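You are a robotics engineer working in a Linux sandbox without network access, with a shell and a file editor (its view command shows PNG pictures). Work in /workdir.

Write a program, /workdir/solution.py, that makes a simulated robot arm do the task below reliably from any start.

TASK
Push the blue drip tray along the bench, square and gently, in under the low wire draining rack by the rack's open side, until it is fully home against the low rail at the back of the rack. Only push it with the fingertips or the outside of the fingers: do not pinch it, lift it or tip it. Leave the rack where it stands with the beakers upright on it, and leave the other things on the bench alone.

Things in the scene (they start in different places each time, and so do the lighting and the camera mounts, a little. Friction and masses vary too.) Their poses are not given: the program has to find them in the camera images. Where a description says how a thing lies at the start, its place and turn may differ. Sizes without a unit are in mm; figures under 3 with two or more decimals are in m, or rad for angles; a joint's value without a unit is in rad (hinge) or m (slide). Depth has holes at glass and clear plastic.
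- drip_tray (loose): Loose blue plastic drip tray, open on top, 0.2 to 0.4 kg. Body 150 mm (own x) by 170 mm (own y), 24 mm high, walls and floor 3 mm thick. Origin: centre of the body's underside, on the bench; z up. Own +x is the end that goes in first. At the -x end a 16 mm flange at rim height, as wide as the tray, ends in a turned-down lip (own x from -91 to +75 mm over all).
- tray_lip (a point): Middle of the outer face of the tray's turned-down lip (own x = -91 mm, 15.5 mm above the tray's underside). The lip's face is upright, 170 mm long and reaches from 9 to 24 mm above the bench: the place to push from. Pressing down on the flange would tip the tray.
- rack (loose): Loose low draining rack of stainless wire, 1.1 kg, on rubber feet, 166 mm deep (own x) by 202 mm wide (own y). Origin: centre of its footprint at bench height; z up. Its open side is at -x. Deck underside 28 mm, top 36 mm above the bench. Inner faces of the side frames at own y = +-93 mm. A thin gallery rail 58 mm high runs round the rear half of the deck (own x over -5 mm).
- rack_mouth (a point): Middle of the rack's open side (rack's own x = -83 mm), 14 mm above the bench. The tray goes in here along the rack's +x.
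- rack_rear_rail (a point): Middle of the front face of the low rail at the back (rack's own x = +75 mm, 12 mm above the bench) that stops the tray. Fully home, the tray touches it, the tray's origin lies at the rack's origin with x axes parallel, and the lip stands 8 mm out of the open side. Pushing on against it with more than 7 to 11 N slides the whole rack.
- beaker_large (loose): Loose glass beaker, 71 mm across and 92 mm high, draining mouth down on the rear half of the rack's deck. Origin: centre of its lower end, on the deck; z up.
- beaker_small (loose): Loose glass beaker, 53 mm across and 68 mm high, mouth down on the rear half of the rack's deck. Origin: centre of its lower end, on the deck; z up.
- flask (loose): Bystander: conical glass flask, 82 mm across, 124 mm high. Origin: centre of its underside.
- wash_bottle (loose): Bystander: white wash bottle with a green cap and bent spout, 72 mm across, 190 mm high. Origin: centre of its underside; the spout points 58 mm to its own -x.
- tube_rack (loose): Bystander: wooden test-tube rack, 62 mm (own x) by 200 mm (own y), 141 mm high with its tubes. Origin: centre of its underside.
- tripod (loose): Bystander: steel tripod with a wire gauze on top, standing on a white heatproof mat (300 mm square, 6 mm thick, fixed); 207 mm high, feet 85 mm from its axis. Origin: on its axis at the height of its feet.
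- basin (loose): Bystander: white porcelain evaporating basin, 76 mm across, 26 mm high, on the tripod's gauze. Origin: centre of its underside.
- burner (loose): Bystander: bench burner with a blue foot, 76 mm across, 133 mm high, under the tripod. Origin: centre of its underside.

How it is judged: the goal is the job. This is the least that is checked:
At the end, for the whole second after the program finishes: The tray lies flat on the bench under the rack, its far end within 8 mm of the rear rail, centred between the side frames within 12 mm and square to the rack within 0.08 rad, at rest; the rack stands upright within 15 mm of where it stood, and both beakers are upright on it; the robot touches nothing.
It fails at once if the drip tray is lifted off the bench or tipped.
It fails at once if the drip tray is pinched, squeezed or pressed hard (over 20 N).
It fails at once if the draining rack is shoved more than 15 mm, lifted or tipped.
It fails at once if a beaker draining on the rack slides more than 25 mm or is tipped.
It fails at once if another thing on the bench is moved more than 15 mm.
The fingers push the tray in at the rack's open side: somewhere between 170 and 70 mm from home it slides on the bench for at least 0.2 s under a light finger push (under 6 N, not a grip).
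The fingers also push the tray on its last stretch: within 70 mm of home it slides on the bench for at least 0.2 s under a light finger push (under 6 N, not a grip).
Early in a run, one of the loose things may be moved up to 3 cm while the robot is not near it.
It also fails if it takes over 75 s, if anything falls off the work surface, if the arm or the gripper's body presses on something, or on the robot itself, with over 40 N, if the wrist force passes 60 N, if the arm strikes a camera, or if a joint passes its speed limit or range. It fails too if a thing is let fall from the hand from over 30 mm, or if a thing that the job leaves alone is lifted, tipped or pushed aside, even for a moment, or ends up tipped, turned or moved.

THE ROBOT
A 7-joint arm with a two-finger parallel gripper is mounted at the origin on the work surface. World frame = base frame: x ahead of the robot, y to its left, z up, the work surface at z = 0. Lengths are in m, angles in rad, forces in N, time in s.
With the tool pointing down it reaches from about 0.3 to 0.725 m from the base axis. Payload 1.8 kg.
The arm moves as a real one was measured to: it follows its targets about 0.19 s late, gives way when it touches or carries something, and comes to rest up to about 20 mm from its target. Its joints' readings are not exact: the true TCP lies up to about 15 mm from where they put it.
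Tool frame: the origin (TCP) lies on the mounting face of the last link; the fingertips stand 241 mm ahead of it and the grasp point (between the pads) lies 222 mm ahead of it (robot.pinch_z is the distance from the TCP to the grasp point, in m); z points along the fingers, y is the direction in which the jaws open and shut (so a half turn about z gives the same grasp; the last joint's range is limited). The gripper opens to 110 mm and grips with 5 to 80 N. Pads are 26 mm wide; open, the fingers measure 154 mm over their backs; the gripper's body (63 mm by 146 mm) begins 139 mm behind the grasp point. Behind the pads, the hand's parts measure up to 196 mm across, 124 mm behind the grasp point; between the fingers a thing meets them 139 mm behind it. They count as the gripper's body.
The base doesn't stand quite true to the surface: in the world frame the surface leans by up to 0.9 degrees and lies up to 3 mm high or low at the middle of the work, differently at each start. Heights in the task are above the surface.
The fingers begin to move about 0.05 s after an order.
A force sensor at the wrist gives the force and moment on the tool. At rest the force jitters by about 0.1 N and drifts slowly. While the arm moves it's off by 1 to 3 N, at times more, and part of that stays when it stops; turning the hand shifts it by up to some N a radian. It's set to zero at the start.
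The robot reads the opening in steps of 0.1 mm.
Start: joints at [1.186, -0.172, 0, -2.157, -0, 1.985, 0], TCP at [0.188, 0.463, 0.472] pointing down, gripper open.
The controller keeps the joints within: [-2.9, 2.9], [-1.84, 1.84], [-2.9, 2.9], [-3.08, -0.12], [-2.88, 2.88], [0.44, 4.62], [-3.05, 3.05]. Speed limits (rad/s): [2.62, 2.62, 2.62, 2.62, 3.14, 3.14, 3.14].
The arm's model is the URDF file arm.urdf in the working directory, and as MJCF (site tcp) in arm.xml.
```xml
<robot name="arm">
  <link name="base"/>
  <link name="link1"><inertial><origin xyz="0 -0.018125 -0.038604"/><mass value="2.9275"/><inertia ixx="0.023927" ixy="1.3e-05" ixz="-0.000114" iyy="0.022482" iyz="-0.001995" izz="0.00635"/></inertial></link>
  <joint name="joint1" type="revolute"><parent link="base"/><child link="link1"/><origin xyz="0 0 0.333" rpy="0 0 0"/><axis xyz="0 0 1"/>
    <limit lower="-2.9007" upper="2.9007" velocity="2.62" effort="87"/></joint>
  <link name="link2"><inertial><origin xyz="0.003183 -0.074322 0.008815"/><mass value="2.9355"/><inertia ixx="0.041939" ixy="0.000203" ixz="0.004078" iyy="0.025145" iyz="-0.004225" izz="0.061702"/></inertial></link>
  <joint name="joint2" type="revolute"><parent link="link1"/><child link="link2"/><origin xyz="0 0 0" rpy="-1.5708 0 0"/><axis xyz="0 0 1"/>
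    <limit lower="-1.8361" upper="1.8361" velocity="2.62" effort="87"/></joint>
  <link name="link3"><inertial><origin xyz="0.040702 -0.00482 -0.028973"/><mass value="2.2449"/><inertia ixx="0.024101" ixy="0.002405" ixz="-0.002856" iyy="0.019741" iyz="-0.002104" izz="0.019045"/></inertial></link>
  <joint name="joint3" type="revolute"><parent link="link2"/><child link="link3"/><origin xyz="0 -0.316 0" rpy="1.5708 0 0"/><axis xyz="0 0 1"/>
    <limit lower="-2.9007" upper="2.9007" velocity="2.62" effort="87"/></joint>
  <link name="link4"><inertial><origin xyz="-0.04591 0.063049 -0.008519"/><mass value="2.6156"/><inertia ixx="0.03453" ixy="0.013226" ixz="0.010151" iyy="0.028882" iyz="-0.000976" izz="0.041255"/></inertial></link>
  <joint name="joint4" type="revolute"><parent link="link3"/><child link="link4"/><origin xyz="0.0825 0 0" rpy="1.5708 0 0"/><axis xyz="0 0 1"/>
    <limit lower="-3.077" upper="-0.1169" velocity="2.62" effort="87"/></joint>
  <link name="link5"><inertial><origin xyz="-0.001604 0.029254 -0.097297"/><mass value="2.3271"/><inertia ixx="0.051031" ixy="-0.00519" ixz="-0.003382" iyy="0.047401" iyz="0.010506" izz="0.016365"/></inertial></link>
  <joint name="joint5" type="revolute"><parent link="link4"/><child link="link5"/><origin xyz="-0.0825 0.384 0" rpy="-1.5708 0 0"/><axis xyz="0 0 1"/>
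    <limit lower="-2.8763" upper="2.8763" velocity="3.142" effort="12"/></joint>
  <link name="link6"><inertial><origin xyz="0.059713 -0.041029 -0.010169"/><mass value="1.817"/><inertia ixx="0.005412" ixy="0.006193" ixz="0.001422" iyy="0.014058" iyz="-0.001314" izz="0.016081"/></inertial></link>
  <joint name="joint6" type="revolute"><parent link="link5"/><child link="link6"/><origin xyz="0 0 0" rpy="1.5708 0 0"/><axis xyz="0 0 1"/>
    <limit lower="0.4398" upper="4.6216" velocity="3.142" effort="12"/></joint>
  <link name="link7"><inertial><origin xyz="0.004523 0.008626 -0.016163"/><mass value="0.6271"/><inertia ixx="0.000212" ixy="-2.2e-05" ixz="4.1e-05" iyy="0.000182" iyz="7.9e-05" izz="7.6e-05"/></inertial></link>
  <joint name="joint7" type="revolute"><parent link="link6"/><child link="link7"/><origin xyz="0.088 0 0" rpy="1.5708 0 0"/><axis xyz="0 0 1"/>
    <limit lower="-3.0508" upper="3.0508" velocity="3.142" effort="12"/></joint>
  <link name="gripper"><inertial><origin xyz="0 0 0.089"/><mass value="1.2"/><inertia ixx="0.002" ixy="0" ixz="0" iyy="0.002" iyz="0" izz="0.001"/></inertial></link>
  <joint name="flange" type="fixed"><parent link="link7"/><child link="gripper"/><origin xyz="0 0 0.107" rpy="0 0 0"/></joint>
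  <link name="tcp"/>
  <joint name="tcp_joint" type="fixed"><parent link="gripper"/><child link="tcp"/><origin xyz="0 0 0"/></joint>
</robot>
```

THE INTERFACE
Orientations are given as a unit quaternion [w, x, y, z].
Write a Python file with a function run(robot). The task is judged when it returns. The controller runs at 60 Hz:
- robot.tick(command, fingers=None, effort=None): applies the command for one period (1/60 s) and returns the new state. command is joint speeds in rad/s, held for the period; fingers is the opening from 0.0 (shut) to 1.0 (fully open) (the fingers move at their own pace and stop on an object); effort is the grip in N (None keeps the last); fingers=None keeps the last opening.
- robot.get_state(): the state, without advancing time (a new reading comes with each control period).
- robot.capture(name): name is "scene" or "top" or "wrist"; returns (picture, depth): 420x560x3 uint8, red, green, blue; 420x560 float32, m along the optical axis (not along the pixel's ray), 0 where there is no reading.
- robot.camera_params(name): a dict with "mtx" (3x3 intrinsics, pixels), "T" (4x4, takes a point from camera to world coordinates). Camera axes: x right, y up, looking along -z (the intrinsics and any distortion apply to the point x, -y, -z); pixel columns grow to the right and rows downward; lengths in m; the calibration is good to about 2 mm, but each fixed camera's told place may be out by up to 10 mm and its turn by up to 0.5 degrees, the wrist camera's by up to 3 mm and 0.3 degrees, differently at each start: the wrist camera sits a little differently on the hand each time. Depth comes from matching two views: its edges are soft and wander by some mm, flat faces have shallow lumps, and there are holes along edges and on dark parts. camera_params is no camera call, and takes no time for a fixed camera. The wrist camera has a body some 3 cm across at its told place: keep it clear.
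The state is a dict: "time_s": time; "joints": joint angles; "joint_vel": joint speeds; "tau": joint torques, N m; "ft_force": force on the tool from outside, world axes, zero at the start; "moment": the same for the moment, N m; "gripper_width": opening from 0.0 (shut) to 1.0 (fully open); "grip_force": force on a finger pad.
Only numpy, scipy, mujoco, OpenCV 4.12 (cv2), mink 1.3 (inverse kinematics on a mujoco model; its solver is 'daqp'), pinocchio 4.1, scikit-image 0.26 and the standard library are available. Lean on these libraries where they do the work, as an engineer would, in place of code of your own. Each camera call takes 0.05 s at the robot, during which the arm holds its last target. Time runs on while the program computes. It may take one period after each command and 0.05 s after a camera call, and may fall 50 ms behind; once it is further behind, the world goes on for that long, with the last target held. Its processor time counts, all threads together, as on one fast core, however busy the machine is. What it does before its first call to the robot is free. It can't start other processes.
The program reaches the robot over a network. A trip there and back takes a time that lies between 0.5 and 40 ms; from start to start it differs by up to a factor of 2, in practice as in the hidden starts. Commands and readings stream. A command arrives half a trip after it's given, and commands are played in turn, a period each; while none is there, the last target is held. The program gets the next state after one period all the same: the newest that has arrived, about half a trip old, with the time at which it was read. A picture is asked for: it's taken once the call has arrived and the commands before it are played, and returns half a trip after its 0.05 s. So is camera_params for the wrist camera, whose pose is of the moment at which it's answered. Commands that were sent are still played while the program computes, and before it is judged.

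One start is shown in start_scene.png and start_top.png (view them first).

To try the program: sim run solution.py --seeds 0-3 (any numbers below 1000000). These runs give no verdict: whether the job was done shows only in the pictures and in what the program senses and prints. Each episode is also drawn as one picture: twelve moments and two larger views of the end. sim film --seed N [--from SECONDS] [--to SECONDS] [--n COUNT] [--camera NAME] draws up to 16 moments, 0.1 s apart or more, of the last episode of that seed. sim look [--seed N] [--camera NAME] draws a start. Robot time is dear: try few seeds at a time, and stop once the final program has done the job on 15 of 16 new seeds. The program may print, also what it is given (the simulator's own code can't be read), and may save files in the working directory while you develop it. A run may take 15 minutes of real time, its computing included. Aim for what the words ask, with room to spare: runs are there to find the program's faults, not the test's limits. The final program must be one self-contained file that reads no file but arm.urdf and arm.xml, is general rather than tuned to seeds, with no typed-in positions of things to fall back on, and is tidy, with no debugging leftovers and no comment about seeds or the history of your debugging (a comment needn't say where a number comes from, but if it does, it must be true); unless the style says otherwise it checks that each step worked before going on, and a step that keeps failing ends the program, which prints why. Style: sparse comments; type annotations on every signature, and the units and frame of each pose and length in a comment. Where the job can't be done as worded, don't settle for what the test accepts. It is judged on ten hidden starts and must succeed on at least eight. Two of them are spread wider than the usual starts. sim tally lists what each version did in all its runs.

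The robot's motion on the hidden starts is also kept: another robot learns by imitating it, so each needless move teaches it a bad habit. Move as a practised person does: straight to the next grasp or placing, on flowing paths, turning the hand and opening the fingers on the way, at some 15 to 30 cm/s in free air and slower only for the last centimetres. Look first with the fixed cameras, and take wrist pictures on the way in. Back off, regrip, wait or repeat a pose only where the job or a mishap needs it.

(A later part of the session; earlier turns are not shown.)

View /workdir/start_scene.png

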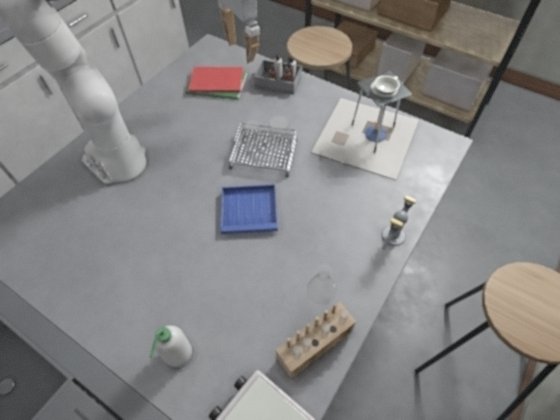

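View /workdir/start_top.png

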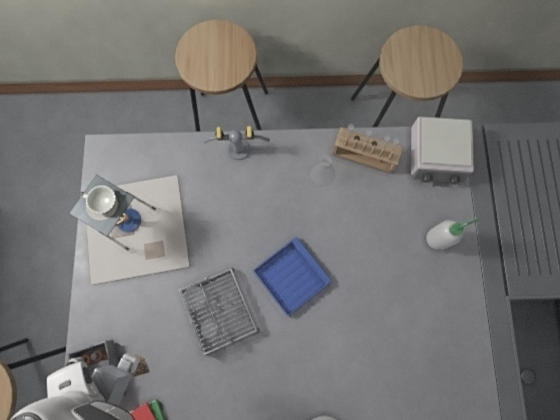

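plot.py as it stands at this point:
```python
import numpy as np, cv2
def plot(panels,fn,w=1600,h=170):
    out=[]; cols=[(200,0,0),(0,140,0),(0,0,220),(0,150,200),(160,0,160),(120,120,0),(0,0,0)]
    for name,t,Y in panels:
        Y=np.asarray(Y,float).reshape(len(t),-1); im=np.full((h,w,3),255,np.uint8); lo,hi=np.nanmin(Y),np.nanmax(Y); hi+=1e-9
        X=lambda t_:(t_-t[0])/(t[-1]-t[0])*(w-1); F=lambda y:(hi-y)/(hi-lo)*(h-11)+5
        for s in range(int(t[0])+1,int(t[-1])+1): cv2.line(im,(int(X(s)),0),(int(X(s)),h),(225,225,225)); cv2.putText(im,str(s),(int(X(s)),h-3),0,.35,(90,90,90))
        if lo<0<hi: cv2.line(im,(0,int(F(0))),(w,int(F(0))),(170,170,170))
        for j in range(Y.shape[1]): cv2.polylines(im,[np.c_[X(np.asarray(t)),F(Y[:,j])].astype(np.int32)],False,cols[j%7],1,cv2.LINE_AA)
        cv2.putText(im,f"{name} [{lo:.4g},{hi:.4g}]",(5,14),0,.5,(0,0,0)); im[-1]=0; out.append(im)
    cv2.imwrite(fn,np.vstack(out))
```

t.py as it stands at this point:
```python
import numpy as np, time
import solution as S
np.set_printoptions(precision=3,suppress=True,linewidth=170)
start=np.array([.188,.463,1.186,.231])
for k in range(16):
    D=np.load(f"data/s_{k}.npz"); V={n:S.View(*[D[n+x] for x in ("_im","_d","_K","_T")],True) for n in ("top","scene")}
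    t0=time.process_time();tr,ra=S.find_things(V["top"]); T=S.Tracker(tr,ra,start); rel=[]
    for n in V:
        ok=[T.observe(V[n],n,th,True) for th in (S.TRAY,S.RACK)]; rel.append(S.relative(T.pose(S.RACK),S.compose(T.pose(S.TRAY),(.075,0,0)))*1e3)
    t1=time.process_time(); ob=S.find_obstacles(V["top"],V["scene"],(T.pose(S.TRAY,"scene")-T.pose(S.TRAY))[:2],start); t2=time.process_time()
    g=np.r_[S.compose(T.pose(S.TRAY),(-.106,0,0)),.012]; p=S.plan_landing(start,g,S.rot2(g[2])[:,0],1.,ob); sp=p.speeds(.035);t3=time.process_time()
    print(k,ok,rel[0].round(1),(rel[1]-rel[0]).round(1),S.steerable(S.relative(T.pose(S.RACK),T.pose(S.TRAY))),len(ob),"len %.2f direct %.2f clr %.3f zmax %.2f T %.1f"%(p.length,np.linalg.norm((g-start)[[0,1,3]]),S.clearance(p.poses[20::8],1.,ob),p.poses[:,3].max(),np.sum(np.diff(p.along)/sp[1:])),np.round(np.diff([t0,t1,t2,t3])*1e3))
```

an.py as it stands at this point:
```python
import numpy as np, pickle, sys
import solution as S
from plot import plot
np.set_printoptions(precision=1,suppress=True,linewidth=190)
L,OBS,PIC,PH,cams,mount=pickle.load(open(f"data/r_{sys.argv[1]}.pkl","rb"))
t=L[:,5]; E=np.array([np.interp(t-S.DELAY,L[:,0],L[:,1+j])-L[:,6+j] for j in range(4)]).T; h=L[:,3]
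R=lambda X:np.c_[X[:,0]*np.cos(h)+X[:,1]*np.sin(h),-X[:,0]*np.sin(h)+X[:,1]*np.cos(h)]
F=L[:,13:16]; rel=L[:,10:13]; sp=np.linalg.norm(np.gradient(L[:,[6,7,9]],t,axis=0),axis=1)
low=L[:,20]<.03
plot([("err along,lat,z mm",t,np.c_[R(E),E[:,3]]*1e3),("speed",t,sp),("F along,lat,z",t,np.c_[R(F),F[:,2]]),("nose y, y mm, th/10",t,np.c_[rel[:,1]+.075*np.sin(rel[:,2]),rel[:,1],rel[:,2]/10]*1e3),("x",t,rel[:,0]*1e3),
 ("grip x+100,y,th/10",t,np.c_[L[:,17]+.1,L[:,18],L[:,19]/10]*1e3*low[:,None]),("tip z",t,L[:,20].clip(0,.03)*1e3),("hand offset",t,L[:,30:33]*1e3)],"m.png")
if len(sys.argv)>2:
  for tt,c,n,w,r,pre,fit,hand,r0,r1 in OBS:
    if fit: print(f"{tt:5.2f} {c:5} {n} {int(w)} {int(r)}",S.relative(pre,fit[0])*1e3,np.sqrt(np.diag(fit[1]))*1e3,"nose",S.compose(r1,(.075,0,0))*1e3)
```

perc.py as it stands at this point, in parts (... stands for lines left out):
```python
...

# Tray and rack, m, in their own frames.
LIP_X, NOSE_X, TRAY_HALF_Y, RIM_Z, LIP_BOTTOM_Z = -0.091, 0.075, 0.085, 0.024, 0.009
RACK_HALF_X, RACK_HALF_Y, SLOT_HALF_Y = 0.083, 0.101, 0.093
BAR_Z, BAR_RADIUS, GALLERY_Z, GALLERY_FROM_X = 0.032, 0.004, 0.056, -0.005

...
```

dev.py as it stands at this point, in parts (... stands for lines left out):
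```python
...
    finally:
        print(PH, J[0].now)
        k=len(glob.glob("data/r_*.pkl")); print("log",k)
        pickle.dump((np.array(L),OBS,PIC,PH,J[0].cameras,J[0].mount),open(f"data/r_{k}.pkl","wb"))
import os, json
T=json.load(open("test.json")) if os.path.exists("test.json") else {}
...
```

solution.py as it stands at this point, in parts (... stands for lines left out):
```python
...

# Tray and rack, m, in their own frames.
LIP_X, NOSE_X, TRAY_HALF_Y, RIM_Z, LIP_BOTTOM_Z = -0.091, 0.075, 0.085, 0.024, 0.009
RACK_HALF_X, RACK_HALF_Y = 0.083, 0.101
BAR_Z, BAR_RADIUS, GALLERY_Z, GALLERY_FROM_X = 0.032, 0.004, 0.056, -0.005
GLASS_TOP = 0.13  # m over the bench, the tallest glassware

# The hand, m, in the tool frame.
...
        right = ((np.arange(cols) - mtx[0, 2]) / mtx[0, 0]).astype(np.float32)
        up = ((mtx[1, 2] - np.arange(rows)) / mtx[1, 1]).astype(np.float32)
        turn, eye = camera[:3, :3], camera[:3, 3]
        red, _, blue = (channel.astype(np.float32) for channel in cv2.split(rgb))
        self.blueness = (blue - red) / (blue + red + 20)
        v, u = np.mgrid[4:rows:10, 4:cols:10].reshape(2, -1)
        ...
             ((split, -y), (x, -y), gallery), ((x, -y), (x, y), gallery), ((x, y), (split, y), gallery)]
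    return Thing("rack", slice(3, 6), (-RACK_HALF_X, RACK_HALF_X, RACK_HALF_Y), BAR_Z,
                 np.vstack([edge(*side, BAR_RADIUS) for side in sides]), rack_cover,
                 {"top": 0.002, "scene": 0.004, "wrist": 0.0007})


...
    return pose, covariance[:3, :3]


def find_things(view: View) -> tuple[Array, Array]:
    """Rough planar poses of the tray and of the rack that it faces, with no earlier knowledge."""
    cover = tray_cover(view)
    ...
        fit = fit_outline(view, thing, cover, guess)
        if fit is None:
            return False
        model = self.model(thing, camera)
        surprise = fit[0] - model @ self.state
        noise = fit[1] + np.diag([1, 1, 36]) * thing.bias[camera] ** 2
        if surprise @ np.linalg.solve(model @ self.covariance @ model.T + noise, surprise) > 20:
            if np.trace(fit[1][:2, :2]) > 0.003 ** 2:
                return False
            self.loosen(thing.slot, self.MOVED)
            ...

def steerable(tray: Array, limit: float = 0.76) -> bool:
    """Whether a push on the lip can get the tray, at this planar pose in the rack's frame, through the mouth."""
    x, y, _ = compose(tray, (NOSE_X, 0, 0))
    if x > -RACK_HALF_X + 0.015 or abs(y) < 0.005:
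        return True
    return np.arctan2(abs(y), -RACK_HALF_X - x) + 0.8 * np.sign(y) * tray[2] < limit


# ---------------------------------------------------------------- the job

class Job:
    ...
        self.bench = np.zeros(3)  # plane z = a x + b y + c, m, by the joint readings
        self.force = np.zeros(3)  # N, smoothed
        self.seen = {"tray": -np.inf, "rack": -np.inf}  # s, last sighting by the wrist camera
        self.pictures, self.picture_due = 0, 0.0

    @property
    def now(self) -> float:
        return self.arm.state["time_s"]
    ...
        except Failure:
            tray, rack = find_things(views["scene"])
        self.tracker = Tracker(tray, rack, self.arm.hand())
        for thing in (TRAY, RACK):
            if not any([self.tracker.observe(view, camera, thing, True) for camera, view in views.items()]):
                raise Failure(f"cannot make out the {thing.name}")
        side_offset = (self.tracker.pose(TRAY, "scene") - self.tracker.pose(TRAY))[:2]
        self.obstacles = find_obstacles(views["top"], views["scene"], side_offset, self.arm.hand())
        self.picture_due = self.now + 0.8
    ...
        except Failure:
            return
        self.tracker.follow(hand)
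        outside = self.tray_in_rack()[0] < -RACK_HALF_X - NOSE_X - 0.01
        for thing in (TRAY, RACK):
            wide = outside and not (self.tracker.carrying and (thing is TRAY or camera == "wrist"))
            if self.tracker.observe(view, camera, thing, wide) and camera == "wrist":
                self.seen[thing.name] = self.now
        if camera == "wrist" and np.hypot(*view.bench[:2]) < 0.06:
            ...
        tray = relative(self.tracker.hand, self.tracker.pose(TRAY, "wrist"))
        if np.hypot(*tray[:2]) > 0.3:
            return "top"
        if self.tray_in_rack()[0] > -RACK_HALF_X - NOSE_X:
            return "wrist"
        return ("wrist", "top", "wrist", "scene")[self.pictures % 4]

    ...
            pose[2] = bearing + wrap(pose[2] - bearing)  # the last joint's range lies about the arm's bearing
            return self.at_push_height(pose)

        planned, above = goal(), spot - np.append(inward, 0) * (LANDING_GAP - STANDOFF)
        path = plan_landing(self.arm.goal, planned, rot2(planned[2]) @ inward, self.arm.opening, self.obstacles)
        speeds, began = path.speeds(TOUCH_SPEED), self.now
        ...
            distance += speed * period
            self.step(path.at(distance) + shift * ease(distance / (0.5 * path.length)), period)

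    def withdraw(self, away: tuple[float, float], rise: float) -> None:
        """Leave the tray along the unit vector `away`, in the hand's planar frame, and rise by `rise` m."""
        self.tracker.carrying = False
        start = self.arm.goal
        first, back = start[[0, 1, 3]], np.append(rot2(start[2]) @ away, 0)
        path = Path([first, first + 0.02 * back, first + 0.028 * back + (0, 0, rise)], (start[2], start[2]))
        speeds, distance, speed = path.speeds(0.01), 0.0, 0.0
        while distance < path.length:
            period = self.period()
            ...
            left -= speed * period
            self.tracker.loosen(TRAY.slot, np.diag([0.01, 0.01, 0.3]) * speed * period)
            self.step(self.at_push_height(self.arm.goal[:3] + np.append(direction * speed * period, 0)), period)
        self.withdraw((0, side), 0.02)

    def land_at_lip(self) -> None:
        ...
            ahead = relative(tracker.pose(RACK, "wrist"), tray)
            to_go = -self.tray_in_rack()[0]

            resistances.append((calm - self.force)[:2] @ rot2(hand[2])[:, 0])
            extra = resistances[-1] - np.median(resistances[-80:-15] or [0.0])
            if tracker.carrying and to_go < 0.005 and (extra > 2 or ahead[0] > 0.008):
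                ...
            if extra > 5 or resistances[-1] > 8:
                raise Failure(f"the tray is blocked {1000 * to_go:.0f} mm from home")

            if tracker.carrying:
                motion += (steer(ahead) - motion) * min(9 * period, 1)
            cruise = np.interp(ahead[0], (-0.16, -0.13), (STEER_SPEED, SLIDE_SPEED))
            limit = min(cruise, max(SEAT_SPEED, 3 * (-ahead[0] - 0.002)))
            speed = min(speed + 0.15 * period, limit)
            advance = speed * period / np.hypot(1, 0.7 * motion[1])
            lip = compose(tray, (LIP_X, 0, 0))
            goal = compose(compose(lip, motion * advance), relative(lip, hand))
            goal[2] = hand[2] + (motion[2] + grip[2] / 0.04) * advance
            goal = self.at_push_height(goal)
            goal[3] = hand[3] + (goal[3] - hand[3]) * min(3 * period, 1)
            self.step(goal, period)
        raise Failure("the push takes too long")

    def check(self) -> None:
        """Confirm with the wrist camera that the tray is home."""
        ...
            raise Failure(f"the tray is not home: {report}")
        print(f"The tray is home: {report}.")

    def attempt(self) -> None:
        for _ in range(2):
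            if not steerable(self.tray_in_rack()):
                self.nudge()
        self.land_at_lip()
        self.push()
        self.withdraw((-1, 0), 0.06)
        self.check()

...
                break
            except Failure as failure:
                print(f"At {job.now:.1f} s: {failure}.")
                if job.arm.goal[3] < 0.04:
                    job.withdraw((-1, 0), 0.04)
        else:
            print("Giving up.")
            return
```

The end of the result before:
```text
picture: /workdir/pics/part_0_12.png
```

View /workdir/pics/part_0_12.png

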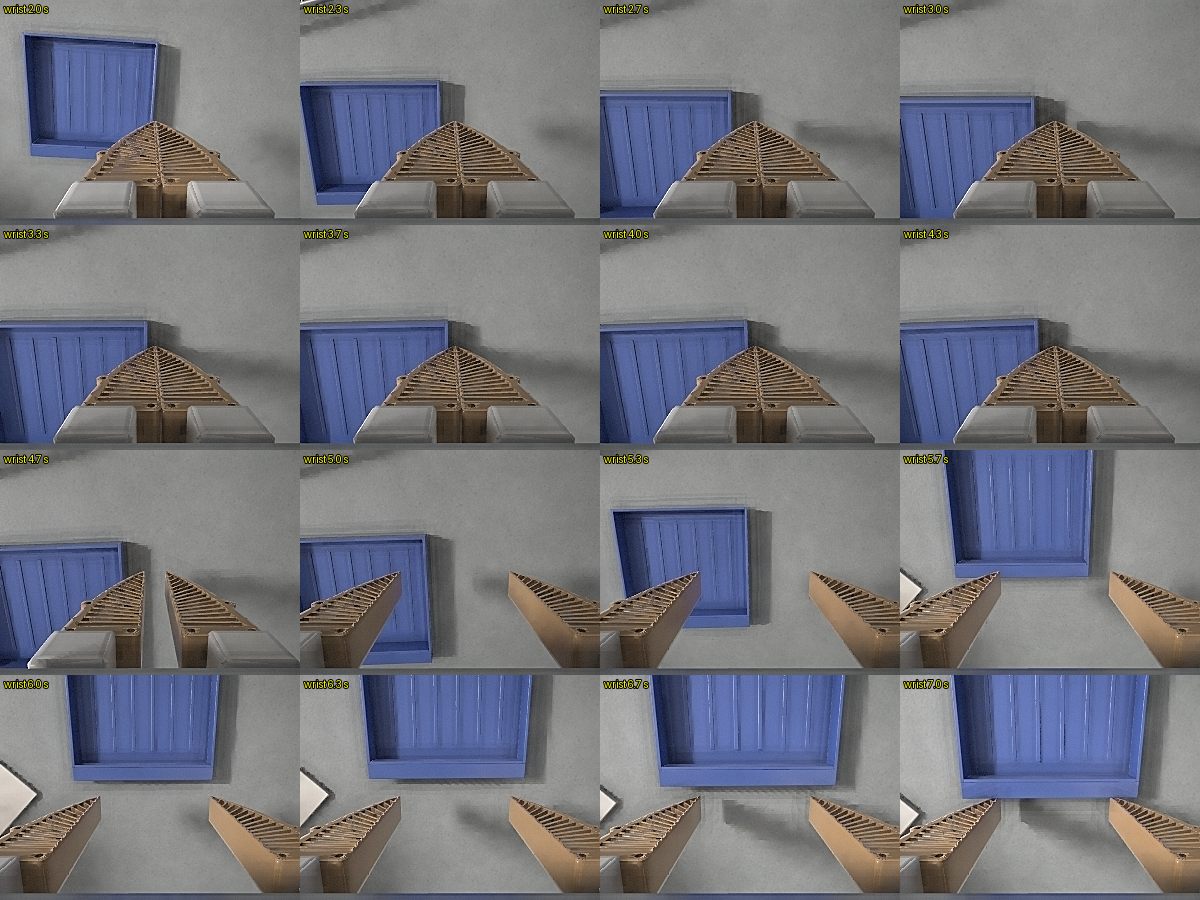

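```bash
cd /workdir; rm data/r_12.pkl data/r_13.pkl; cat > t8.py <<'E'
import numpy as np, pickle, sys
import solution as S
from plot import plot
np.set_printoptions(precision=1,suppress=True,linewidth=200); P=[]
for k in range(int(sys.argv[1]),int(sys.argv[2])+1):
    L,OBS,PIC,PH,cams,mount=pickle.load(open(f"data/r_{k}.pkl","rb"))
    t=L[:,5]; F=L[:,13:16].copy()
    for i in range(1,len(F)): F[i]=F[i-1]+.15*(F[i]-F[i-1])
    t0=[p[1] for p in PH if p[0]=="push"][0]; t1=[p[1] for p in PH if p[0]=="withdraw" and p[1]>t0][0]; m=(t>t0)&(t<t1); h=L[:,3]
    r=((F[m][0]-F[m])[:,:2]*np.c_[np.cos(h),np.sin(h)][m]).sum(1); ex=np.array([r[i]-np.median(r[max(0,i-79):max(0,i-14)].tolist() or [0]) for i in range(len(r))])
    E=np.array([np.interp(t-S.DELAY,L[:,0],L[:,1+j])-L[:,6+j] for j in range(2)]).T; lag=(E*np.c_[np.cos(h),np.sin(h)]).sum(1)[m]*1e3
    x=L[m,10]; a=x<-.175; b=(x>-.175)&(x<-.004)
    print(k,"extra before %.1f in %.1f | lag before %.1f in %.1f end %.1f| abs %.1f slide %.1f"%(ex[a].max(),ex[b].max(),lag[a].max(),lag[b].max(),lag[-1],r[a|b].max(),np.median(r[b])))
E
python t8.py 0 11
```

```text
0 extra before 1.5 in 0.8 | lag before 3.7 in 1.3 end 2.7| abs 1.5 slide 0.6
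1 extra before 1.0 in 1.0 | lag before 2.6 in 1.0 end 4.1| abs 1.8 slide 0.9
2 extra before 1.9 in 0.8 | lag before 3.8 in 1.1 end 3.4| abs 2.0 slide 1.3
3 extra before 1.1 in 0.9 | lag before 2.7 in 1.9 end 3.7| abs 1.0 slide 0.3
4 extra before 0.8 in 0.8 | lag before 2.9 in 1.9 end 3.0| abs 1.2 slide 0.5
5 extra before 0.9 in 0.6 | lag before 1.8 in 0.9 end 2.5| abs 1.4 slide 0.8
6 extra before 1.0 in 0.8 | lag before 3.2 in 0.9 end 2.6| abs 1.4 slide 0.7
7 extra before 0.8 in 0.7 | lag before 2.5 in 0.6 end 3.9| abs 1.5 slide 0.7
8 extra before 0.8 in 0.7 | lag before 2.6 in 1.3 end 3.1| abs 1.5 slide 1.0
9 extra before 1.3 in 1.0 | lag before 3.7 in 1.5 end 2.6| abs 1.6 slide 0.5
10 extra before 1.5 in 0.6 | lag before 1.6 in 1.1 end 4.6| abs 1.3 slide 0.8
11 extra before 1.2 in 0.5 | lag before 2.8 in 1.0 end 3.5| abs 1.9 slide 1.0
```

```bash
cd /workdir; cat > t9.py <<'E'
import numpy as np, time, cv2, pickle
import solution as S
np.set_printoptions(precision=1,suppress=True,linewidth=170)
def refine(v,rgb,pose):
    g=np.log(rgb[...,1].astype(np.float32)+10); ridge=np.tanh((g-cv2.GaussianBlur(g,(0,0),2))*8)
    xs=np.linspace(-.07,.07,24); ys=np.linspace(-.09,.09,46)
    P=[np.c_[xs,xs*0+y,xs*0+.035] for y in np.arange(-6,7)*.014]+[np.c_[np.linspace(-.075,-.012,40),np.full(40,y),np.full(40,.034)] for y in(-.097,.097)]+[np.c_[ys*0-.079,ys,ys*0+.034]]*2+[np.c_[ys*0+.021,ys,ys*0+.032]]
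    P=np.vstack(P); best=(-9,)
    d=np.arange(-.005,.0051,.001); D=np.dstack(np.meshgrid(d,d)).reshape(-1,2)
    for a in np.arange(-.04,.041,.008):
        xy=pose[:2]+(P[:,:2]@S.rot2(a).T+D[:,None])@S.rot2(pose[2]).T
        sc=np.nanmean(v.sample(ridge,np.dstack([xy,np.broadcast_to(P[:,2],xy.shape[:2])])),1); i=sc.argmax()
        if sc[i]>best[0]: best=(sc[i],S.compose(pose,(*D[i],a)))
    return best
out=[]
for k in range(16):
    D=np.load(f"data/s_{k}.npz"); o=[]
    for n in ("top","scene"):
        v=S.View(*[D[n+x] for x in ("_im","_d","_K","_T")],True); tr,ra=S.find_things(v)
        tr=S.fit_outline(v,S.TRAY,S.tray_cover(v),tr)[0]; ra=S.fit_outline(v,S.RACK,S.rack_cover(v),ra)[0]; sc,rb=refine(v,D[n+"_im"],ra)
        f=lambda r:S.relative(S.compose(r,(-.083,0,0)),tr); g=lambda r:S.relative(tr,S.compose(r,(-.083,0,0)))
        lat=lambda r:(S.rot2(tr[2]-ra[2])@g(r)[:2])[1]*1e3
        o+=[lat(ra),lat(rb),g(ra)[2]*1e3,g(rb)[2]*1e3,sc*10]
    print(k,np.array(o)); out.append(o)
o=np.array(out); print("top-scene depth/rgb lat",(o[:,0]-o[:,5]).std(),(o[:,1]-o[:,6]).std(),"yaw",(o[:,2]-o[:,7]).std(),(o[:,3]-o[:,8]).std(), "top rgb-depth",(o[:,1]-o[:,0]).round(1))
E
python t9.py
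```

```text
0 [ -24.8  -25.1 -138.3 -146.3    4.4  -25.7  -24.7 -154.8 -154.8    4.4]
1 [ 2.3  5.9 67.6 59.6  5.   6.6  6.3 62.  54.   4.7]
2 [-16.7 -17.  292.7 284.7   5.7 -10.7 -12.  259.9 275.9   4.3]
3 [ -1.2   1.5 226.1 218.1   2.9   7.    2.3 216.3 224.3   2. ]
4 [ 11.4  11.  187.4 203.4   3.1   5.    7.  223.9 199.9   2.2]
5 [  6.5   7.1 294.9 286.9   2.6   6.8   7.5 294.4 286.4   2.9]
6 [ -5.   -5.  109.4 109.4   4.4 -10.   -6.  104.4 104.4   4.8]
7 [ -23.1  -22.1 -208.1 -208.1    3.2  -23.6  -22.9 -192.9 -200.9    2.4]
8 [ 8.1  7.7 65.8 81.8  4.4  7.4  7.4 87.4 87.4  3. ]
9 [ -25.6  -27.  -258.9 -266.9    7.   -24.6  -25.3 -270.6 -262.6    3.5]
10 [  18.6   18.3 -210.7 -218.7    4.2   22.    21.7 -234.9 -218.9    4.3]
11 [-23.  -21.  232.4 232.4   4.  -27.1 -23.8 261.8 245.8   4.5]
12 [ 12.6  14.9 264.5 248.5   7.2  19.5  18.9 233.6 241.6   2.4]
13 [-26.3 -25.6 320.5 312.5   4.1 -23.1 -24.1 318.3 318.3   3.3]
14 [  -6.3   -3.6 -130.4 -138.4    3.4   -2.6   -1.9 -135.1 -143.1    2.2]
15 [ 14.4  14.7 117.2 101.2   7.9  22.9  21.2  67.7  99.7   3.4]
top-scene depth/rgb lat 4.419713122718061 2.645867094322377 yaw 22.401329290445506 6.339586698261895 top rgb-depth [-0.3  3.7 -0.3  2.7 -0.3  0.7 -0.   1.  -0.3 -1.3 -0.3  2.   2.3  0.7  2.7  0.3]
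```

```bash
cd /workdir; cat > e5.py <<'E'
exec(open("ed.py").read())
rep("RACK_HALF_X, RACK_HALF_Y = 0.083, 0.101","RACK_HALF_X, RACK_HALF_Y, SLOT_HALF_Y = 0.083, 0.101, 0.093")
rep("GLASS_TOP = 0.13","WIRE_Z, WIRE_PITCH = 0.035, 0.014\nGLASS_TOP = 0.13")
rep("red, _, blue = (channel","red, self.green, blue = (channel")
rep("def find_things(",'''def align_wires(view: View, cover: Array, rack: Array) -> Array:
    """The rack's planar pose, shifted sideways and turned a little so that its lengthwise wires lie on bright lines."""
    light = np.log(view.green + 10)
    ridges = np.where(np.isnan(cover), np.float32(0), np.tanh(8 * (light - cv2.GaussianBlur(light, (0, 0), 2))))
    deck = product(np.linspace(-0.07, 0.07, 24), np.arange(-6, 7) * WIRE_PITCH)
    frames = product(np.linspace(-0.075, -0.012, 40), np.array([-1, 1]) * (RACK_HALF_Y - BAR_RADIUS))
    wires = np.array([*deck, *frames])
    poses = [compose(rack, (0, y, turn)) for y, turn in product(np.linspace(-0.005, 0.005, 11), np.linspace(-0.04, 0.04, 13))]
    xy = np.array([pose[:2] + wires @ rot2(pose[2]).T for pose in poses])
    scores = np.nan_to_num(view.sample(ridges, np.dstack([xy, np.full(xy.shape[:2], WIRE_Z)]))).mean(1)
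    return poses[np.argmax(scores)] if scores.max() > 0.15 else rack


def find_things(''')
rep("""        model = self.model(thing, camera)
        surprise = fit[0] - model @ self.state
        noise = fit[1] + np.diag""","""        pose, spread = fit
        if thing is RACK and camera != "wrist":  # from afar the edges in the depth wander too much
            pose = align_wires(view, cover, pose)
        model = self.model(thing, camera)
        surprise = pose - model @ self.state
        noise = spread + np.diag""")
rep("np.trace(fit[1][:2, :2])","np.trace(spread[:2, :2])")
rep('{"top": 0.002, "scene": 0.004,','{"top": 0.002, "scene": 0.003,')
between("    x, y, _ = compose(tray, (NOSE_X, 0, 0))","\n\n# -----",'''    x, y, _ = compose(tray, (NOSE_X, 0, 0))
    side = np.sign(y)
    corner = compose(tray, (NOSE_X, side * TRAY_HALF_Y, 0))
    if corner[0] > -RACK_HALF_X + 0.02 or abs(corner[1]) < SLOT_HALF_Y - 0.003:
        return True
    return np.arctan2(abs(y), -RACK_HALF_X - max(x, corner[0])) + 0.8 * side * tray[2] < limit
''')
between("        outside = self.tray_in_rack()","            if self.tracker.observe(view, camera, thing, wide)",'''        for thing in (TRAY, RACK):
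            may_have_moved = not self.tracker.carrying or (thing is RACK and camera != "wrist")
            wide = may_have_moved and self.tray_in_rack()[0] < -0.12
''')
rep("""        if self.tray_in_rack()[0] > -RACK_HALF_X - NOSE_X:
""","""        if self.tray_in_rack()[0] > (-RACK_HALF_X - NOSE_X if self.tracker.carrying else -0.12):
""")
between("    def withdraw(","        speeds, distance, speed = path.speeds(0.01)",'''    def withdraw(self, rise: float, forward: float = 0.0) -> None:
        """Leave the tray the way the fingers came, rise by `rise` m and then go `forward` m along the heading."""
        self.tracker.carrying = False
        start = self.arm.goal
        first, back = start[[0, 1, 3]], -np.append(rot2(start[2]) @ self.inward, 0)
        controls = [first, first + 0.02 * back, first + 0.028 * back + (0, 0, rise)]
        if forward > 0:
            controls.append(first + (*rot2(start[2]) @ (forward, 0), rise))
        path = Path(controls, (start[2], start[2]))
''')
rep("        planned, above = goal()","        self.inward = inward\n        planned, above = goal()")
rep("        self.pictures, self.picture_due = 0, 0.0\n","        self.pictures, self.picture_due = 0, 0.0\n        self.inward = (1.0, 0.0)  # the way the fingers last closed in on the tray, in its frame\n")
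rep("self.withdraw((0, side), 0.02)","self.withdraw(0.04)")
rep("self.withdraw((-1, 0), 0.06)","self.withdraw(0.06)")
between("            resistances.append(","            cruise =",'''            if tracker.carrying:
                resistances.append((calm - self.force)[:2] @ rot2(hand[2])[:, 0])
                extra = resistances[-1] - np.median(resistances[-80:-15] or [1.0])
                lag = relative(tracker.hand, hand)[0] - speed * (DELAY + self.arm.clock - self.now)
                stopped = extra > 3.5 or (len(resistances) > 25 and extra > 1.7 and lag > 0.002)
                if to_go < 0.004 and (stopped or ahead[0] > 0.008):
                    return
                if (stopped and to_go < 0.19) or resistances[-1] > 6:
                    raise Failure(f"the tray is blocked {1000 * to_go:.0f} mm from home")
                if not steerable(ahead, 1.2):
                    raise Failure("the tray is going to miss the mouth")
                motion += (steer(ahead) - motion) * min(9 * period, 1)

''')
rep("    def attempt(self)",'''    def recover(self) -> None:
        """After a mishap near the bench, get clear and look at the tray's nose and the rack's mouth from above."""
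        if self.arm.goal[3] > 0.05:
            return
        for thing in (TRAY, RACK):
            self.tracker.loosen(thing.slot, Tracker.MISPLACED)
        to_mouth = -RACK_HALF_X - relative(self.tracker.pose(RACK, "wrist"), self.arm.goal)[0]
        self.withdraw(0.11, to_mouth - 0.09 if to_mouth < 0.2 else 0.0)

    def attempt(self)''')
rep("""                if job.arm.goal[3] < 0.04:
                    job.withdraw((-1, 0), 0.04)
""","                job.recover()\n")
open("solution.py","w").write(s)
E
python e5.py; sed -i 's/pickle.dump((np.array(L),OBS,PIC,PH/pickle.dump((np.array(L),OBS,[p for p in PIC if p[0]=="top"][:1]+PIC[-2:],PH/' dev.py
cat >> dev.py <<'E'
if "blind" in T:
    ob3=S.Tracker.observe; dn=[]
    def observe3(self,v,c,th,w):
        first=sum(p[0]=="push" for p in PH)==1 and PH[-1][0]=="push"
        if first and not dn: dn.append(1); self.state[3:6]=S.compose(self.state[3:6],np.array([0,T["blind"],0]))
        if first and th is S.RACK: return False
        return ob3(self,v,c,th,w)
    S.Tracker.observe=observe3
_run=run
def run(robot):
    _run(robot)
    j=J[0]; n0=PIC[0]
    v0=S.View(n0[1],n0[2],j.cameras["top"]["mtx"],j.cameras["top"]["T"],True); r0=S.find_things(v0)[1]; r0=S.align_wires(v0,S.rack_cover(v0),S.fit_outline(v0,S.RACK,S.rack_cover(v0),r0)[0])
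    print("rack now vs start (filter)",(S.relative(r0,j.tracker.pose(S.RACK))*1e3).round(1))
E
OMP_NUM_THREADS=1 python t.py | cut -c1-150
go(){ echo "$2" > test.json; echo "== $2"; sim run dev.py --seeds $1-$1 | grep -v -e "^1 run"; rm test.json; }
go 15 '{"blind":-0.014}'; python an.py 12 v | tail -75
```

View /workdir/m.png

```text
0 [True, True] [-162.3   33.9  151.9] [-0.3  1.3 -0.5] True 536 len 0.77 direct 0.70 clr 0.077 zmax 0.23 T 3.3 [163.  21.  15.]
1 [True, True] [-172.4  -11.6  -54.3] [-0.8  0.1 -0.3] True 604 len 0.58 direct 0.54 clr 0.070 zmax 0.23 T 3.6 [179.  24.  13.]
2 [True, True] [-170.6   -6.2 -279.6] [ 1.6 -0.   2.5] True 523 len 0.78 direct 0.72 clr 0.069 zmax 0.23 T 3.3 [192.  27.  15.]
3 [True, True] [-183.2  -15.6 -226.2] [ 0.9 -2.7  3. ] True 565 len 0.59 direct 0.55 clr 0.083 zmax 0.23 T 3.7 [180.  21.  13.]
4 [True, True] [-163.5  -25.3 -187.4] [ -2.3   1.2 -14. ] True 574 len 0.33 direct 0.31 clr 0.095 zmax 0.23 T 3.0 [181.  24.  14.]
5 [True, True] [-184.   -30.7 -281.8] [-0.5 -0.1  0.6] True 592 len 0.48 direct 0.44 clr 0.071 zmax 0.23 T 3.5 [179.  20.  12.]
6 [True, True] [-154.6   -3.1 -109.5] [0.6 0.8 0.4] True 599 len 0.82 direct 0.77 clr 0.090 zmax 0.23 T 3.5 [148.  16.   9.]
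7 [True, True] [-175.8   38.7  201.8] [-0.1 -0.4 -4.1] True 577 len 0.56 direct 0.52 clr 0.075 zmax 0.23 T 3.6 [137.  15.   9.]
8 [True, True] [-154.2  -11.   -85.5] [ 0.2 -1.1 -1.4] True 553 len 0.38 direct 0.35 clr 0.070 zmax 0.23 T 3.1 [166.  21.  12.]
9 [True, True] [-164.1   44.6  272.5] [-0.8  0.4 -3. ] True 530 len 0.77 direct 0.70 clr 0.017 zmax 0.23 T 3.3 [162.  18.  39.]
10 [True, True] [-172.4   -3.1  217.5] [ 0.   0.7 -3.1] True 592 len 0.78 direct 0.71 clr 0.076 zmax 0.23 T 3.3 [164.  23.  16.]
11 [True, True] [-179.7    3.7 -232.4] [-0.8 -0.2 -7.1] True 572 len 0.40 direct 0.38 clr 0.056 zmax 0.23 T 2.8 [146.  16.  12.]
12 [True, True] [-174.6  -35.6 -251.1] [-1.  -0.4  6. ] True 562 len 0.35 direct 0.33 clr 0.172 zmax 0.23 T 2.4 [150.  19.  10.]
13 [True, True] [-186.3    0.2 -307.2] [-0.5 -0.3 -2.1] True 558 len 0.52 direct 0.49 clr 0.085 zmax 0.23 T 3.6 [155.  14.   8.]
14 [True, True] [-161.7   11.8  150.2] [-1.4 -0.5 -1.1] True 584 len 0.60 direct 0.57 clr 0.095 zmax 0.23 T 3.4 [133.  16.  10.]
15 [True, True] [-166.7  -24.3 -104. ] [0.2 0.3 1.2] True 501 len 0.70 direct 0.63 clr 0.084 zmax 0.23 T 3.0 [162.  19.  10.]
== {"blind":-0.014}
seed 15: ran (17.59 s, 0.06 s of it while the program computed)
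  peaks (forces smoothed over 0.04 s; joint_speed as a share of its limit): {'wrist_N': 5.56, 'joint_speed': 0.41}
  printed:
    At 5.6 s: the tray is blocked 157 mm from home.
    The tray is home: 0.2 mm from the rail, 0.8 mm off centre, turned -0.005 rad.
    [('land', 0.13), ('push', 3.64), ('withdraw', 5.61), ('nudge', 6.99), ('land', 6.99), ('withdraw', 9.24), ('land', 9.97), ('push', 12.22), ('withdraw', 15.48)] 16.2833
    log 12
    rack now vs start (filter) [-0.5 -0.4  2.3]
seed 15 drawn, picture: /workdir/pics/film_32_15.png
 2.54 wrist tray 1 1 [-0.5  1.6 -2.7] [0.3 0.3 4.7] nose [-167.5  -25.5  -95.9]
 2.84 top   tray 1 1 [ 1.5 -0.4 -5.6] [ 1.3  1.4 16.6] nose [-167.5  -25.5  -96.2]
 2.84 top   rack 1 1 [-0.4  0.6 10.9] [ 0.7  0.7 10.4] nose [-167.5  -25.4  -96.7]
 3.14 wrist tray 1 1 [2.8 1.4 4. ] [0.4 0.4 6.4] nose [-167.4  -25.4  -96.4]
 3.44 scene tray 1 1 [-0.8  0.1 11.5] [ 2.   0.9 27.4] nose [-167.5  -25.3  -96.2]
 3.44 scene rack 1 1 [-1.7 -2.2 -8.4] [ 2.   1.7 18.5] nose [-167.4  -25.3  -95.7]
 3.73 wrist tray 1 1 [ 2.  -0.3  1.2] [0.4 0.4 6.4] nose [-167.4  -11.3  -95.7]
 4.03 top   tray 0 1 [ 0.9 -0.9 -7.1] [ 1.2  1.7 15.8] nose [-163.2  -12.   -97.3]
 4.32 wrist tray 0 1 [ 0.4 -0.2 -0.8] [0.4 0.5 7.5] nose [-148.    -8.6  -71.8]
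 4.62 scene tray 0 1 [-2.9 -1.1 19.8] [ 3.1  1.  33.1] nose [-133.6   -2.3  -37. ]
 4.92 wrist tray 0 1 [ 1.  -0.2 -1.4] [0.4 0.5 7.5] nose [-118.4    0.8  -20.7]
 5.22 top   tray 0 1 [  1.2  -0.9 -11.8] [ 1.7  2.7 16.5] nose [-102.2    0.3  -20.6]
 5.51 wrist tray 0 1 [-0.1  0.2  4.9] [0.4 0.5 7.4] nose [-87.6   0.4 -13.6]
 5.80 scene tray 1 1 [-1.   1.7 14.5] [ 3.9  1.2 39.9] nose [-83.    2.7 -13.7]
 5.80 scene rack 1 1 [-1.1 12.  15.2] [ 1.7  2.1 18.1] nose [-82.4  -7.9 -19.6]
 6.10 wrist tray 1 1 [  0.4  -2.1 -10.6] [0.4 0.4 6.1] nose [-82.3  -9.2 -27.2]
 6.40 top   tray 1 1 [24.  -3.   1.8] [16.7 47.2 48.8] nose [-82.3  -9.9 -26.9]
 6.40 top   rack 1 1 [-0.7  5.6  4.3] [ 0.8  1.3 13.5] nose [-82.  -11.7 -26.2]
 6.70 wrist tray 1 1 [ 0.7 -0.2 -8.3] [0.3 0.5 6.2] nose [-81.9 -11.9 -29.6]
 6.70 wrist rack 1 1 [-1.1  2.   0.6] [0.8 0.7 7.7] nose [-81.  -13.5 -29.4]
 6.99 scene tray 1 1 [-0.8  1.6  6.1] [ 0.7  0.8 12.6] nose [-81.1 -13.3 -28.7]
 6.99 scene rack 1 1 [ 4.9 -4.6 20.3] [ 2.4  1.8 18.9] nose [-81.4 -12.9 -29.4]
 7.28 wrist tray 1 1 [-0.9 -1.7 -2.9] [0.4 0.6 8.7] nose [-81.5 -13.1 -30.1]
 7.28 wrist rack 1 1 [-0.2  2.3  1.2] [0.6 0.6 6.7] nose [-81.4 -14.1 -30.6]
 7.58 top   tray 1 1 [-3.   0.4  3.6] [ 1.4  2.3 14.5] nose [-81.5 -14.2 -30.4]
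 7.58 top   rack 1 1 [1.5 0.7 2.2] [ 2.   1.6 19. ] nose [-81.6 -14.2 -30.5]
 7.88 wrist tray 1 1 [ 2.8 -1.  10.4] [ 0.6  1.3 12.4] nose [-81.6 -14.2 -29.9]
 7.88 wrist rack 1 1 [-0.1  1.2 -0.8] [1.2 0.7 7.8] nose [-81.5 -14.5 -29.8]
 8.18 scene tray 1 1 [-0.4 -0.1  6. ] [ 0.8  0.7 12.6] nose [-81.5 -14.5 -29.5]
 8.18 scene rack 1 1 [  3.1  -5.5 -31.8] [ 1.6  2.5 21.9] nose [-81.6 -14.4 -29.5]
 8.47 wrist rack 1 1 [1.6 1.4 0.1] [ 1.2  0.8 10.4] nose [-81.7 -14.5 -29.2]
 8.77 top   tray 1 1 [ -2.   -1.9 -14.6] [ 2.3  1.7 18.6] nose [-83.5 -16.7 -39.1]
 8.77 top   rack 1 1 [ 1.   2.3 13.8] [ 2.2  1.6 19.3] nose [-83.6 -16.8 -40.5]
 9.06 wrist rack 1 1 [ 1.2  0.8 -0.3] [1.2 0.7 8.8] nose [-83.6 -16.9 -40.3]
 9.36 scene tray 1 1 [-0.3 12.8 38.8] [ 0.8  0.8 12.5] nose [-83.3  -1.6  -3.5]
 9.36 scene rack 1 1 [ 1.9 -5.1 -8.5] [ 1.6  2.6 23.5] nose [-83.3  -1.3  -2.4]
 9.66 wrist rack 1 1 [ 0.2 -0.2 -0.9] [1.2 0.7 8.8] nose [-83.3  -1.3  -2.3]
 9.96 top   tray 1 1 [ -1.5  -1.2 -15.7] [ 1.9  1.6 18.6] nose [-84.   -1.9  -7.2]
 9.96 top   rack 1 1 [ 1.7  0.4 18.6] [ 2.8  1.4 20.6] nose [-84.1  -2.   -8. ]
10.26 wrist tray 1 1 [ -1.4   3.4 -14. ] [17.  47.  11.3] nose [-84.2  -1.2 -13.3]
10.26 wrist rack 1 1 [-1.3 -1.3 -2.9] [1.2 0.7 8.3] nose [-84.2  -0.9 -12.6]
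10.55 scene tray 1 1 [0.4 1.5 8.9] [ 0.7  0.7 11.3] nose [-84.   -0.3  -9.9]
10.55 scene rack 1 1 [  2.2  -5.1 -23.8] [ 0.9  1.4 16.7] nose [-84.1  -0.2 -10. ]
10.84 wrist tray 1 1 [-2.8  0.7  0.5] [0.3 0.6 6.3] nose [-84.7  -0.1 -10.3]
10.84 wrist rack 1 1 [-0.9 -0.4 15.9] [0.7 0.6 6.9] nose [-84.3   0.5 -12.6]
11.14 top   rack 1 1 [-0.5  1.3 16.4] [ 0.8  1.3 14.1] nose [-84.3   0.5 -12.5]
11.44 wrist tray 1 1 [-1.1  0.6  2.8] [0.4 0.4 6. ] nose [-84.4   0.6 -11.8]
11.74 scene tray 1 1 [ 0.4  0.9 24. ] [ 1.7  0.9 19.9] nose [-84.3   0.8 -10.6]
11.74 scene rack 1 1 [-1.7 -4.3 11.9] [ 1.8  1.6 16.9] nose [-84.3   0.9 -10.6]
12.03 wrist tray 1 1 [ 2.8 -0.5  3.2] [0.4 0.4 6.1] nose [-84.2   0.9 -10.1]
12.32 top   tray 1 1 [ 1.8 -0.3 -5.7] [ 1.7  2.8 22.1] nose [-84.1   0.9 -10.2]
12.32 top   rack 1 1 [ 1.2  0.9 11.1] [ 0.7  0.7 10.3] nose [-84.2   0.9 -10.3]
12.62 wrist tray 0 1 [ 0.8 -0.6 -0.9] [0.4 0.5 7.5] nose [-77.8   0.8 -11.5]
12.92 wrist tray 0 1 [ 0.1 -0.  -0.2] [0.4 0.5 7.6] nose [-58.6   0.2 -10. ]
13.22 wrist tray 0 1 [ 0.1 -0.  -0.1] [0.4 0.5 7.4] nose [-32.8   0.4  -6. ]
13.52 wrist tray 0 1 [ 0.1 -0.1 -0.9] [0.5 0.5 8.7] nose [-9.2  0.8 -5.4]
13.52 wrist rack 0 1 [ 3.9  1.2 -3.8] [46.7 18.   6.9] nose [-12.4   0.9  -4.1]
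13.81 wrist tray 0 1 [ 0.  -0.  -0.4] [0.6 0.5 9.9] nose [11.2  0.9 -3.6]
13.81 wrist rack 0 1 [-0.2  1.3  4.2] [0.7 0.6 6.9] nose [11.3 -0.2 -4.8]
14.10 wrist tray 0 1 [-0.  -0.2 -2. ] [ 0.8  0.6 11.1] nose [35.2 -0.4 -5.6]
14.10 wrist rack 0 1 [ 0.2 -0.  -0.2] [0.5 0.5 6. ] nose [35.  -0.4 -5.6]
14.40 wrist tray 0 1 [-0.1 -0.2 -0.8] [ 1.2  0.8 11.9] nose [57.4 -0.3 -5.6]
14.40 wrist rack 0 1 [ 0.7 -0.2  0.5] [0.4 0.4 5.6] nose [56.9 -0.2 -5.7]
14.70 wrist tray 0 1 [ 0.  -0.1 -0.5] [ 1.3  0.8 12.1] nose [65.7 -0.2 -7. ]
14.70 wrist rack 0 1 [0.4 0.  1.2] [0.4 0.4 5.9] nose [65.4 -0.2 -7.2]
15.00 wrist tray 0 1 [-0.  -0.1 -1. ] [ 1.3  0.8 12.8] nose [70.1 -0.1 -7.3]
15.00 wrist rack 0 1 [-0.   0.1  1.8] [0.4 0.4 5.4] nose [70.1 -0.2 -7.6]
15.30 wrist tray 0 1 [ 0.1 -0.1 -0. ] [ 1.4  0.9 12.9] nose [74.3  0.1 -6.7]
15.30 wrist rack 0 1 [-0.1  0.   0.1] [0.4 0.5 6.2] nose [74.4  0.1 -6.7]
15.59 wrist tray 0 1 [-0.   0.   1.2] [ 1.4  0.9 12. ] nose [74.8  0.2 -6.1]
15.59 wrist rack 0 1 [-0.1 -0.1 -0.6] [0.4 0.5 6.5] nose [74.8  0.2 -6. ]
15.88 wrist tray 0 1 [-1.2 -0.1  2.6] [ 1.3  0.8 10.8] nose [74.6  0.2 -5.2]
15.88 wrist rack 0 1 [-0.8 -0.2  2.6] [0.4 0.4 5.5] nose [74.8  0.3 -5.6]
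16.18 wrist tray 0 1 [-1.8  0.2  3.3] [1.2 0.8 7.4] nose [74.6  0.4 -4.5]
16.18 wrist rack 0 1 [-0.8 -0.   1.6] [0.5 0.5 5.9] nose [74.8  0.4 -4.6]
```

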